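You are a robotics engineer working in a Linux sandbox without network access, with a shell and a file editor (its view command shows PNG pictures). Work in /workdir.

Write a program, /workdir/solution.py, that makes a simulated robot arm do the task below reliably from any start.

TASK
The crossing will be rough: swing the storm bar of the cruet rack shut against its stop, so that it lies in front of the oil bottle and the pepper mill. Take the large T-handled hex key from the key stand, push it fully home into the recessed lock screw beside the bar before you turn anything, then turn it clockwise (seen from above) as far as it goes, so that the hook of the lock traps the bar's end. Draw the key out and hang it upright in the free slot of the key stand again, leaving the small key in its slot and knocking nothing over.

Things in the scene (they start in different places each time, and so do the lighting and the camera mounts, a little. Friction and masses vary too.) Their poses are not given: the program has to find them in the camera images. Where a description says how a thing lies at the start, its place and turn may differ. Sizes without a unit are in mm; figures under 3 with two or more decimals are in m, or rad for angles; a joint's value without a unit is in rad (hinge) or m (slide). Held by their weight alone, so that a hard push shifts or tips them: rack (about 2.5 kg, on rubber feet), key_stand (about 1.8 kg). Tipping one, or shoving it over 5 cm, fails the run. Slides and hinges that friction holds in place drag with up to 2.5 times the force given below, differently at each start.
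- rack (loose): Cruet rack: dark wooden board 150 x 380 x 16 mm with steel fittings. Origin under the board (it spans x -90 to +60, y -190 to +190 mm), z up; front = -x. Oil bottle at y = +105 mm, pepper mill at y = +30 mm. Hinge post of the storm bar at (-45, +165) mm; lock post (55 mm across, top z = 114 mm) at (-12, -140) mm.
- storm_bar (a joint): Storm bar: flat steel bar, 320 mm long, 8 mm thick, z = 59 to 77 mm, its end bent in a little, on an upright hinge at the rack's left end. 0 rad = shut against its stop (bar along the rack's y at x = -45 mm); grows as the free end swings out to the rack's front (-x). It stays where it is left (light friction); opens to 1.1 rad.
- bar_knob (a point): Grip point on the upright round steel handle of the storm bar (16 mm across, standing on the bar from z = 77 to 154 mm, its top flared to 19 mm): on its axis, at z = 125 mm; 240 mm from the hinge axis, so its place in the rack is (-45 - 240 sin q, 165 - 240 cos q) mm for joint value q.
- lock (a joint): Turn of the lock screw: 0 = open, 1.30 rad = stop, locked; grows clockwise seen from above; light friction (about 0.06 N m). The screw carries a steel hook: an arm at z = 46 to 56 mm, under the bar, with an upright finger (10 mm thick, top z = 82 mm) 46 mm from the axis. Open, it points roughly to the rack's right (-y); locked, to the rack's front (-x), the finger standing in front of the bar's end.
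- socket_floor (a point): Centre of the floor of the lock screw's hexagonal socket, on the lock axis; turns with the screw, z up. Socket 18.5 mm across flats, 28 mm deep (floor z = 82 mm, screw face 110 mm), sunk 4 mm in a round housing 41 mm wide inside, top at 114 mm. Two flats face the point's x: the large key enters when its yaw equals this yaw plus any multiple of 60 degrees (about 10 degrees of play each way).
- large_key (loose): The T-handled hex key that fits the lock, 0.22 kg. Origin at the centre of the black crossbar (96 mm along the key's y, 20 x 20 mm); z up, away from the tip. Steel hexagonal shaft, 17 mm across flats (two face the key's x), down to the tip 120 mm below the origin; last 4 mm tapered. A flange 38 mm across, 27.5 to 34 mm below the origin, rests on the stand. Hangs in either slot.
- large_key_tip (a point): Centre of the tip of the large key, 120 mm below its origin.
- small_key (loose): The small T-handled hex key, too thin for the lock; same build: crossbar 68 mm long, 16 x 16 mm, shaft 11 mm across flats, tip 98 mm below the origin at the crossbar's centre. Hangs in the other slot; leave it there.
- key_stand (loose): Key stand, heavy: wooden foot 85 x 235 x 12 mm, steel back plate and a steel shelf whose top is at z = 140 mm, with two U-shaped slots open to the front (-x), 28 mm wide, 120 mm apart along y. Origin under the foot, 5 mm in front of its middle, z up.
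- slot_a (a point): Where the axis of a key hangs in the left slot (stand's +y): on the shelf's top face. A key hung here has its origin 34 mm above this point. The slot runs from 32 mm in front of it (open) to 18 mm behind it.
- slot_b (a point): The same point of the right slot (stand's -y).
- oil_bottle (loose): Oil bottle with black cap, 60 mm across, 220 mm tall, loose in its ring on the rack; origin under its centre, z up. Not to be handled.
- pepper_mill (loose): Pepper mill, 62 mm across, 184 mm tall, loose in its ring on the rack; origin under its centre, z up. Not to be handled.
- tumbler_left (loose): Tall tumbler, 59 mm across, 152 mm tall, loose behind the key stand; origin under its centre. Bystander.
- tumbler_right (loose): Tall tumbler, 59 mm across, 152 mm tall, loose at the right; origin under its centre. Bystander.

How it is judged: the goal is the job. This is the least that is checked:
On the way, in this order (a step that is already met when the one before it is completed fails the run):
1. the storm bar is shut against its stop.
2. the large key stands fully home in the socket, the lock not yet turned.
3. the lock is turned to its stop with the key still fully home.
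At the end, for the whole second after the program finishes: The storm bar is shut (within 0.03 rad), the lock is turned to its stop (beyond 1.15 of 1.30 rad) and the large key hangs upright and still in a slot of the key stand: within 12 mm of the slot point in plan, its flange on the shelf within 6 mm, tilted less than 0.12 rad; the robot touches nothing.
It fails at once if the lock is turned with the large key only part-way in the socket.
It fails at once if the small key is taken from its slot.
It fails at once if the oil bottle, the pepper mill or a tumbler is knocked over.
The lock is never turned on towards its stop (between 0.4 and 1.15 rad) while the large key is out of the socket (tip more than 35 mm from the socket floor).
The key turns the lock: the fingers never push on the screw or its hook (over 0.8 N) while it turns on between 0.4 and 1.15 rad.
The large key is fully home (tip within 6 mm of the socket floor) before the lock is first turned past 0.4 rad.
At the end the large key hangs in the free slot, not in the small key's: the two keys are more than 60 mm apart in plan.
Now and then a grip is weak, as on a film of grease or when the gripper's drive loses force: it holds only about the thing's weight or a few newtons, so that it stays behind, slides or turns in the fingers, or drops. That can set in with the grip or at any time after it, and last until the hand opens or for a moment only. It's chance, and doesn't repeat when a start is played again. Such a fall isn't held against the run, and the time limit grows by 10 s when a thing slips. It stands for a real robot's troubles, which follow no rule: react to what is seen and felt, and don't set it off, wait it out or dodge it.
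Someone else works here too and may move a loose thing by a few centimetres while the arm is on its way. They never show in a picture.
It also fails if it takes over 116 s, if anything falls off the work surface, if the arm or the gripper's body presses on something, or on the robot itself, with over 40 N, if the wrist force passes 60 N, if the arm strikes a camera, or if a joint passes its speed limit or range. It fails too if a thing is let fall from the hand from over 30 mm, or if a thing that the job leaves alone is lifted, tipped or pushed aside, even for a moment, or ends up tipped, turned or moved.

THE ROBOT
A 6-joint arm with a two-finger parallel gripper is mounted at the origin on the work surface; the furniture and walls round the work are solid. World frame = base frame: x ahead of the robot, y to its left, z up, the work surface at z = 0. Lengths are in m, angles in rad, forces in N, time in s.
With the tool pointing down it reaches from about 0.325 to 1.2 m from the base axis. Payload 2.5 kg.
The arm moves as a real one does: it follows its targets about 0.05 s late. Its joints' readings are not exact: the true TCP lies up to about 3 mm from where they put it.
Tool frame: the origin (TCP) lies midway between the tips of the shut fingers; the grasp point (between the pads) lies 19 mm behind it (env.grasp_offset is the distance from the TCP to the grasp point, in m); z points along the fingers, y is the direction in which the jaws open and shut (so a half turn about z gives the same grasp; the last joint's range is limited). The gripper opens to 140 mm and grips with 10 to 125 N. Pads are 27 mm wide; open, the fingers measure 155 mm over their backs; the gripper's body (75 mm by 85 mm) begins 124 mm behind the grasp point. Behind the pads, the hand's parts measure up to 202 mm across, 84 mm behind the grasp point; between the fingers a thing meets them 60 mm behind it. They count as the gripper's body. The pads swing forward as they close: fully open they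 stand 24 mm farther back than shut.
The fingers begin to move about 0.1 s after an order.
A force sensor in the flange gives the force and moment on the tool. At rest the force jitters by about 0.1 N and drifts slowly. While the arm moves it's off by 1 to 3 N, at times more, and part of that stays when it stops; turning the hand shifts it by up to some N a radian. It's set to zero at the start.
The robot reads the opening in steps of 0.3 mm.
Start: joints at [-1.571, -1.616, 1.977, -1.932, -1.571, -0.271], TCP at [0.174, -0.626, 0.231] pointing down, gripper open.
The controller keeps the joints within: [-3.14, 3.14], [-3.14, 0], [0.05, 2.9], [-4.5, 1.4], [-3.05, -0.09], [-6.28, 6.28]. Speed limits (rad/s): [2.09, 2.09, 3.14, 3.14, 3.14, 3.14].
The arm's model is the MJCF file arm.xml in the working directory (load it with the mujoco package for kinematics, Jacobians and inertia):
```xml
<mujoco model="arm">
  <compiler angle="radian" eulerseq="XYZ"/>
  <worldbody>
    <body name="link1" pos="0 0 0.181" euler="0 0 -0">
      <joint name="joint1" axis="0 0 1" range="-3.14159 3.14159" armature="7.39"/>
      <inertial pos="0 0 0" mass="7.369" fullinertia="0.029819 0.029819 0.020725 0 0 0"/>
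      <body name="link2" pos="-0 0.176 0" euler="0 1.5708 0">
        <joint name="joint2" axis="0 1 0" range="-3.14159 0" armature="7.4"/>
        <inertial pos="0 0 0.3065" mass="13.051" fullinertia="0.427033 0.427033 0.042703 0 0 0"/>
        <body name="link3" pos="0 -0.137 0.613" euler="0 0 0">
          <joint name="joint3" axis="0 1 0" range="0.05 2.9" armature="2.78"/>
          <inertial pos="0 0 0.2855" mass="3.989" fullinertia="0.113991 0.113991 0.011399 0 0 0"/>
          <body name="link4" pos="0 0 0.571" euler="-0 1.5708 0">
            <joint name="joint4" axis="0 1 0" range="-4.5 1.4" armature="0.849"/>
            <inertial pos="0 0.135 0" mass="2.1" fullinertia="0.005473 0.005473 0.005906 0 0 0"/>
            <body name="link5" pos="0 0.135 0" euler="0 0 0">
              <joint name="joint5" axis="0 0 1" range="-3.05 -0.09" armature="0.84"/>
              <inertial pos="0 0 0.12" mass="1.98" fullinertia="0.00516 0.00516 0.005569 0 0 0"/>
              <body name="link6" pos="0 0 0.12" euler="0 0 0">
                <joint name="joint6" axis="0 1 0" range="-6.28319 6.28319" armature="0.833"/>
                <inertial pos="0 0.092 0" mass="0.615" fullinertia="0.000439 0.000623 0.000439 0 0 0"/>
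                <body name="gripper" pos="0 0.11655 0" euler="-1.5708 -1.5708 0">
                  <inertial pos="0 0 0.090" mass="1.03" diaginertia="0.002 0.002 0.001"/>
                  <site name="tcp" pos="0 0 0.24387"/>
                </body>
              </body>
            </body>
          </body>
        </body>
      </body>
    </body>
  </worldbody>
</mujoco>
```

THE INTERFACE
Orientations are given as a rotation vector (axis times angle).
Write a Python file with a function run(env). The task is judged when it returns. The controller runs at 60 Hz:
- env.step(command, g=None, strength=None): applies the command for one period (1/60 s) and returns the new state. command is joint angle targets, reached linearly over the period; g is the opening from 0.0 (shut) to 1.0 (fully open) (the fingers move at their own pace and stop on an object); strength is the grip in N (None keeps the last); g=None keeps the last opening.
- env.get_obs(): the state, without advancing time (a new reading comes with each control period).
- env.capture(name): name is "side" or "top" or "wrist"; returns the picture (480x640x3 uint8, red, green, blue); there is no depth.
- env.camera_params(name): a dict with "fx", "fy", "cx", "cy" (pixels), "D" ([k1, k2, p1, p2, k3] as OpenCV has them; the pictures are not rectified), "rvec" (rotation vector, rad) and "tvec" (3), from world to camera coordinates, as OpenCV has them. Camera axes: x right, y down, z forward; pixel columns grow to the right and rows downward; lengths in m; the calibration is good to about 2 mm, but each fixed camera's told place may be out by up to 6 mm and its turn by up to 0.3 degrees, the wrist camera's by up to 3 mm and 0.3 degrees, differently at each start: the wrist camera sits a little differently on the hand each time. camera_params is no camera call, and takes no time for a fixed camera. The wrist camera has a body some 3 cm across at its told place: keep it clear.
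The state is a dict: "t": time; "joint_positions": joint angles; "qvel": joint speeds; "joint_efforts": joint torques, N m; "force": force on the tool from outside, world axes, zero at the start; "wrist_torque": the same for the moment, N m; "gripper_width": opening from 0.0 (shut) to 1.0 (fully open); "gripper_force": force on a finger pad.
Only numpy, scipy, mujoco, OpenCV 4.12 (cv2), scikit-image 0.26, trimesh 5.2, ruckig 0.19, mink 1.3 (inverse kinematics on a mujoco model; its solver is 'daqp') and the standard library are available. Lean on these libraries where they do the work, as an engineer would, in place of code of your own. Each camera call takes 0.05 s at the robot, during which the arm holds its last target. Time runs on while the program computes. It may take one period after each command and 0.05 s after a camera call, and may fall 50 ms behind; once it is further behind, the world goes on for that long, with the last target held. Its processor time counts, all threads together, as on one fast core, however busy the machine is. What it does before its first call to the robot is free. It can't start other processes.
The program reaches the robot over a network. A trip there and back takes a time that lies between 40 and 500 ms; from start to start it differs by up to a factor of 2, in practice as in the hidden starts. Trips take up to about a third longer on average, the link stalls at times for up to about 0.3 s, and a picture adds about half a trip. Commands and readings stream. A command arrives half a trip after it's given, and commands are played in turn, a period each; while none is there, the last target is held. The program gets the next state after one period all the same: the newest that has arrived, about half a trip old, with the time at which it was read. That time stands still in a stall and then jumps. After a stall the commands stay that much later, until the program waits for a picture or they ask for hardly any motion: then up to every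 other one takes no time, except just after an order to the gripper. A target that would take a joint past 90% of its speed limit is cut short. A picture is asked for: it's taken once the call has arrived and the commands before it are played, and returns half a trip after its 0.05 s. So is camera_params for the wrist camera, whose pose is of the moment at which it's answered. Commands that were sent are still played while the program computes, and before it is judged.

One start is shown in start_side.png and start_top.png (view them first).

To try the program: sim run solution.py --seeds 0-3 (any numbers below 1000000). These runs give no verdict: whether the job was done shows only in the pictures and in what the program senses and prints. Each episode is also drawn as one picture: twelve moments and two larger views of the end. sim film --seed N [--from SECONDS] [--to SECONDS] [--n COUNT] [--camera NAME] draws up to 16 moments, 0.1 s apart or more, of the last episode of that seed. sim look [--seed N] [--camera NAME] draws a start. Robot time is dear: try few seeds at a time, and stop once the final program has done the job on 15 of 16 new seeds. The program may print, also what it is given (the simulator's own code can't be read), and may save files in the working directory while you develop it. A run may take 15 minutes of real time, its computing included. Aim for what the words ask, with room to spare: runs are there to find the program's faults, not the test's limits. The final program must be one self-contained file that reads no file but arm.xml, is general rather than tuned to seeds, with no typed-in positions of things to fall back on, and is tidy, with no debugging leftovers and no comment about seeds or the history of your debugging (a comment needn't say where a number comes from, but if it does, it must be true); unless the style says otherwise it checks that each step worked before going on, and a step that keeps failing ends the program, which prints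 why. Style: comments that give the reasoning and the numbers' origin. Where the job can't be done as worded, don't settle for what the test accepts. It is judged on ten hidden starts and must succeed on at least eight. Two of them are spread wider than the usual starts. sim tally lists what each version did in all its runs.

```bash
cd /workdir; ls -la; cat arm.xml | head -5; sim --help; nproc
```

View /workdir/start_side.png

View /workdir/start_top.png

```text
total 964
drwxr-xr-x  3 agent agent   4096 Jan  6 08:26 .
drwxr-xr-x 23 root  root    4096 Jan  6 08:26 ..
-rw-r--r--  1 agent agent   1916 Jan  1  1970 arm.xml
drwxr-xr-x  2 agent agent   4096 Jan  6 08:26 pics
-rw-r--r--  1 agent agent 415100 Jan  1  1970 start_side.png
-rw-r--r--  1 agent agent 549292 Jan  1  1970 start_top.png
<mujoco model="arm">
  <compiler angle="radian" eulerseq="XYZ"/>
  <worldbody>
    <body name="link1" pos="0 0 0.181" euler="0 0 -0">
      <joint name="joint1" axis="0 0 1" range="-3.14159 3.14159" armature="7.39"/>
usage: sim [-h] {run,look,film,tally} ...

positional arguments:
  {run,look,film,tally}

options:
  -h, --help            show this help message and exit
4
```

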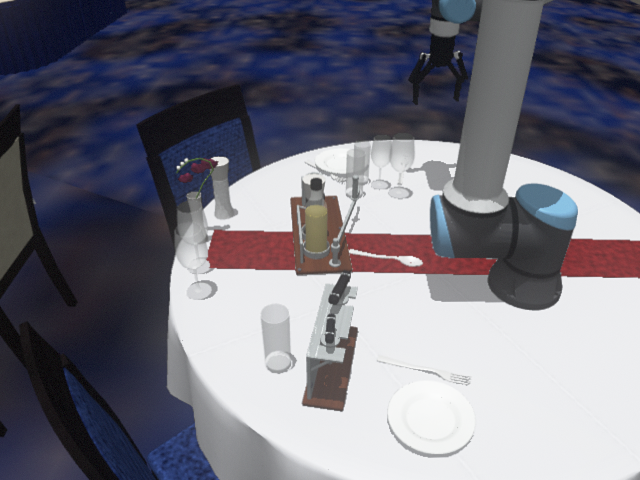

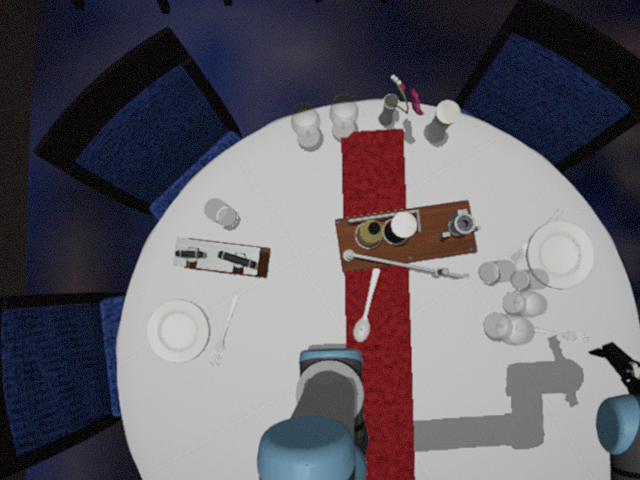

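```bash
cd /workdir; for c in run look film tally; do sim $c --help; done; ls pics; for s in 0 1 2 3 4 5; do sim look --seed $s --camera top; done; sim look --seed 0 --camera wrist; ls pics; python -V
```

```text
usage: sim run [-h] [--seeds SEEDS] [--film] program

positional arguments:
  program

options:
  -h, --help     show this help message and exit
  --seeds SEEDS
  --film
usage: sim look [-h] [--seed SEED] [--camera CAMERA]

options:
  -h, --help       show this help message and exit
  --seed SEED
  --camera CAMERA
usage: sim film [-h] [--seed SEED] [--from START] [--to STOP] [--n N]
                [--camera CAMERA]

options:
  -h, --help       show this help message and exit
  --seed SEED
  --from START
  --to STOP
  --n N
  --camera CAMERA
usage: sim tally [-h] [program]

positional arguments:
  program

options:
  -h, --help  show this help message and exit
picture: /workdir/pics/look_1.png
picture: /workdir/pics/look_2.png
picture: /workdir/pics/look_3.png
picture: /workdir/pics/look_4.png
picture: /workdir/pics/look_5.png
picture: /workdir/pics/look_6.png
picture: /workdir/pics/look_7.png
look_1.png
look_2.png
look_3.png
look_4.png
look_5.png
look_6.png
look_7.png
Python 3.13.15
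```

```bash
cd /workdir; python -c "
import cv2,numpy as np
ims=[cv2.imread(f'pics/look_{i}.png') for i in range(1,8)]
print([i.shape for i in ims])
cv2.imwrite('m.png',np.vstack([np.hstack(ims[0:3]),np.hstack(ims[3:6])]))"
```

View /workdir/m.png

View /workdir/pics/look_7.png

```text
[(480, 640, 3), (480, 640, 3), (480, 640, 3), (480, 640, 3), (480, 640, 3), (480, 640, 3), (480, 640, 3)]
```

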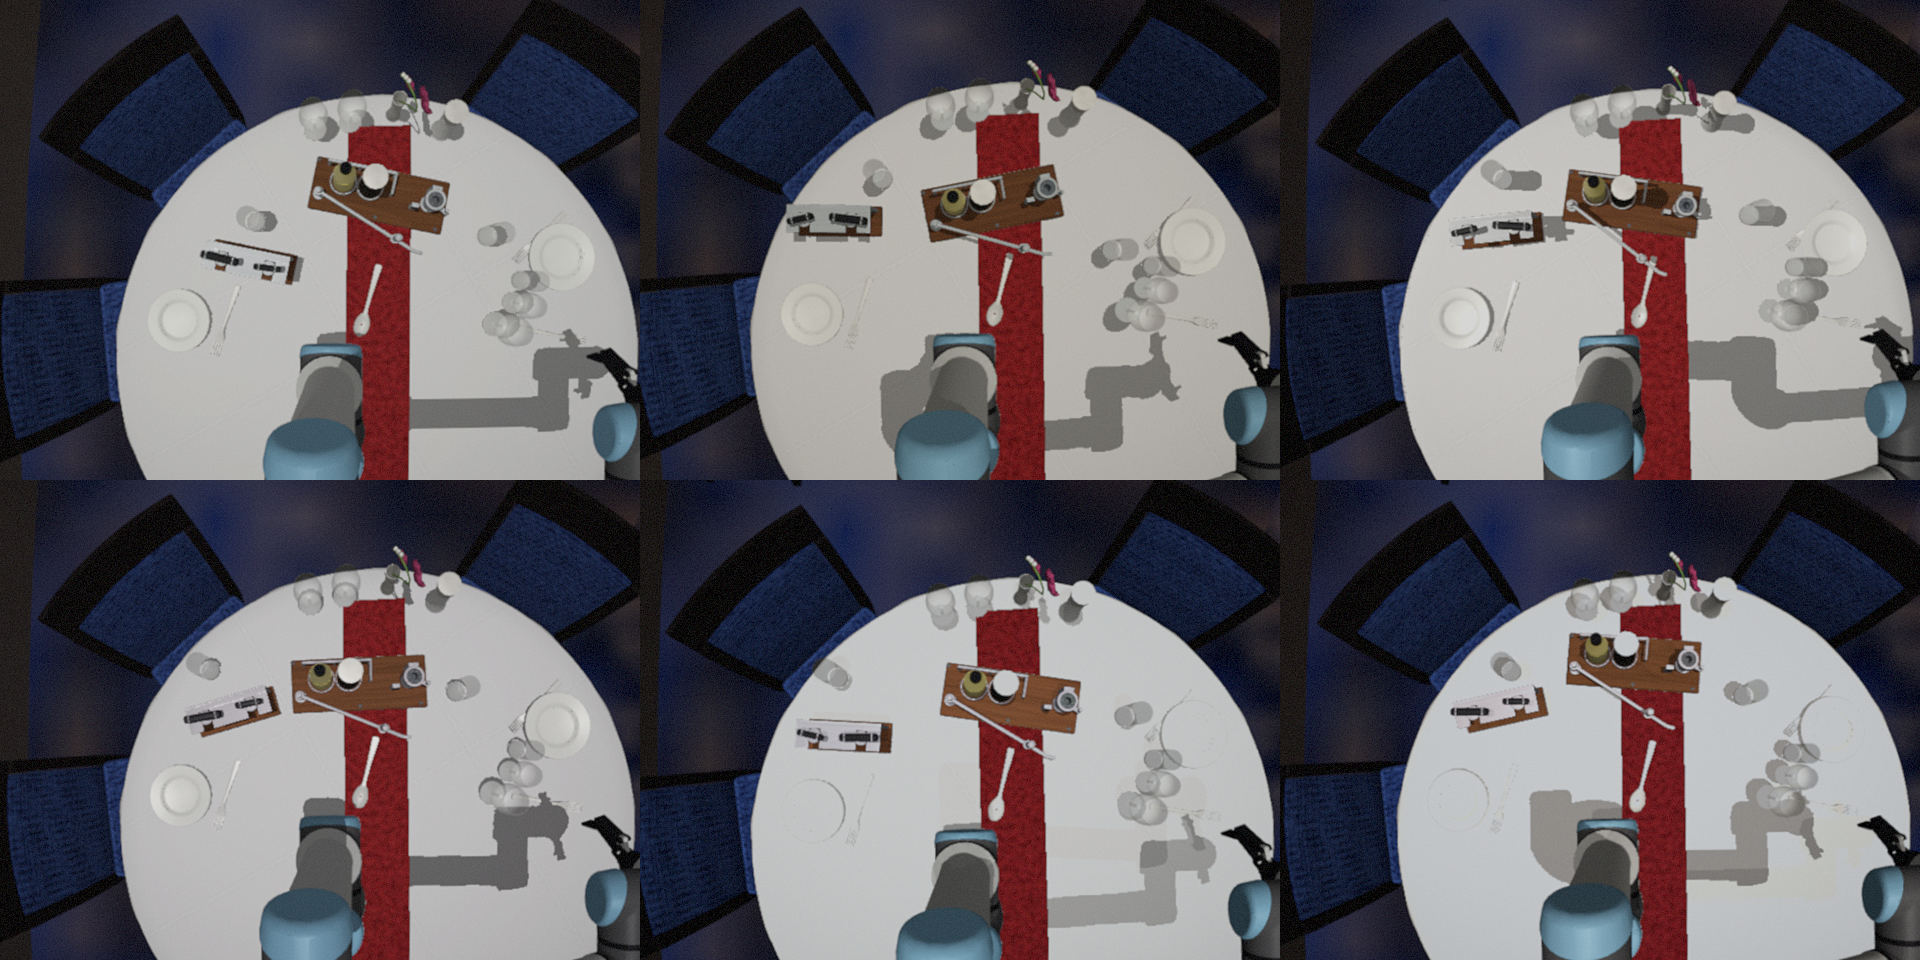

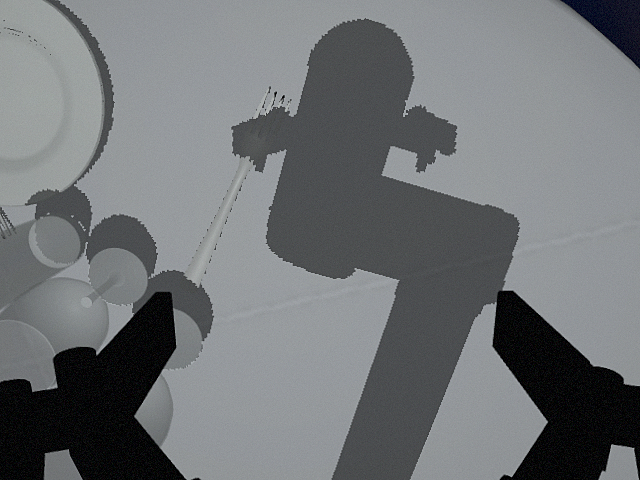

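```bash
cd /workdir; mkdir -p dev data; cat > dev/probe0.py <<'E'
import numpy as np, mujoco, cv2, time, pickle
from scipy.spatial.transform import Rotation as Rot
def run(env):
    m=mujoco.MjModel.from_xml_path('arm.xml'); d=mujoco.MjData(m)
    o=env.get_obs(); print(o, env.grasp_offset, [a for a in dir(env) if not a.startswith('_')])
    d.qpos[:]=o['joint_positions']; mujoco.mj_forward(m,d)
    p=d.site_xpos[0].copy(); R=d.site_xmat[0].reshape(3,3).copy(); print(p,R)
    for n in ['side','top','wrist']:
        c=env.camera_params(n); print(n,c, env.get_obs()['t'])
        Rc=Rot.from_rotvec(np.ravel(c['rvec'])).as_matrix(); pc=-Rc.T@np.ravel(c['tvec'])
        print('pos',pc,'axes',Rc.T)
        if n=='wrist': print('in tool',R.T@(pc-p),R.T@Rc.T)
    for n in ['side','top','wrist']:
        env.capture(n); print(env.get_obs()['t'])
    q=np.array(o['joint_positions'])
    for i in range(50):
        o=env.step(q,0.0); print(round(o['t'],3),round(o['gripper_width'],3),end='; ')
E
sim run dev/probe0.py --seeds 0
```

```text
seed 0: ran (3.22 s)
  peaks (forces smoothed over 0.04 s; joint_speed as a share of its limit): {'wrist_N': 0.34, 'joint_speed': 0.0}
  printed:
    {'t': 0.0, 'joint_positions': array([-1.57102084, -1.61631144,  1.97743991, -1.93189218, -1.57080016,
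           -0.27105429]), 'qvel': array([ 0.00063761, -0.00045338, -0.00170297, -0.00095961, -0.0013209 ,
           -0.00018865]), 'joint_efforts': array([ 2.11837226e-02, -4.02282831e+01, -4.46652992e+01, -4.28920865e+00,
           -7.56440996e-03,  1.06683086e-02]), 'force': array([0., 0., 0.]), 'wrist_torque': array([-7.11302558e-05, -1.00082542e-03,  6.05409707e-04]), 'gripper_force': 0.0, 'gripper_width': 0.9989642857142856} 0.0188 ['IKError', 'camera_params', 'capture', 'get_obs', 'grasp_offset', 'step']
    [ 0.17385714 -0.62630502  0.23118699] [[ 2.67534594e-01 -9.63548256e-01 -7.36483960e-06]
     [-9.63548255e-01 -2.67534594e-01  3.89871199e-05]
     [-3.95363208e-05 -3.33402494e-06 -9.99999999e-01]]
    side {'fx': 536.6710732315361, 'fy': 536.6710732315361, 'cx': 329.49011299115654, 'cy': 240.88126678216088, 'D': array([-0.12006837,  0.        ,  0.        ,  0.        ,  0.        ]), 'rvec': array([ 0.02301975, -2.75224079,  1.47210966]), 'tvec': array([0.51743949, 0.11573207, 1.36853624])} 0.0
    pos [0.48365904 1.08538933 0.86141332] axes [[-0.99968518 -0.00343113  0.02485477]
     [-0.02257844  0.55505856 -0.83150478]
     [-0.01094285 -0.8318042  -0.55496129]]
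    top {'fx': 515.1282144455106, 'fy': 515.1282144455106, 'cx': 328.21597443878795, 'cy': 234.4080600897502, 'D': array([-0.08682025,  0.        ,  0.        ,  0.        ,  0.        ]), 'rvec': array([ 2.19338573, -2.18739703,  0.06995081]), 'tvec': array([0.00715377, 0.54266218, 1.40475998])} 0.0
    pos [0.4539574  0.01055169 1.4358605 ] axes [[ 0.00268672 -0.99804895  0.06237849]
     [-0.99999524 -0.00277611 -0.00134647]
     [ 0.00151701 -0.06237457 -0.99805166]]
    wrist {'fx': 494.73446693554126, 'fy': 494.73446693554126, 'cx': 322.140705439259, 'cy': 243.48311107211953, 'D': array([-0.0756082,  0.       ,  0.       ,  0.       ,  0.       ]), 'rvec': array([-0.41690729,  3.05532503,  0.38744564]), 'tvec': array([0.00483241, 0.59737198, 0.62413156])} 0.0833
    pos [ 0.20120845 -0.70613987  0.45530042] axes [[-9.63452290e-01 -2.59476547e-01 -6.65703111e-02]
     [-2.67879810e-01  9.32946286e-01  2.40523668e-01]
     [-3.03726251e-04  2.49565921e-01 -9.68357764e-01]]
    in tool [ 0.0842333  -0.00499647 -0.22411675] [[ 3.58318599e-04 -9.68367585e-01 -2.49527736e-01]
     [ 9.99999891e-01  4.21936790e-04 -2.01465984e-04]
     [ 3.00378060e-04 -2.49527637e-01  9.68367631e-01]]
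    0.3667
    0.65
    0.925
    0.933 0.999; 0.958 0.999; 0.975 0.999; 0.992 0.999; 1.008 0.999; 1.025 0.999; 1.042 0.999; 1.058 0.999; 1.075 0.999; 1.092 0.999; 1.108 0.999; 1.125 0.999; 1.142 0.999; 1.158 0.999; 1.175 0.999; 1.192 0.994; 1.208 0.97; 1.225 0.944; 1.242 0.915; 1.258 0.886; 1.275 0.855; 1.292 0.826; 1.308 0.797; 1.325 0.765; 1.342 0.737; 1.35 0.722; 1.375 0.676; 1.392 0.648; 1.408 0.616; 1.425 0.587; 1.442 0.558; 1.458 0.527; 1.475 0.498; 1.492 0.469; 1.508 0.438; 1.525 0.409; 1.542 0.378; 1.55 0.363; 1.575 0.32; 1.592 0.289; 1.608 0.26; 1.625 0.231; 1.642 0.2; 1.658 0.171; 1.675 0.142; 1.692 0.111; 1.708 0.082; 1.725 0.051; 1.742 0.022; 1.758 0.007; 
seed 0 drawn, picture: /workdir/pics/film_1_0.png
1 run
```

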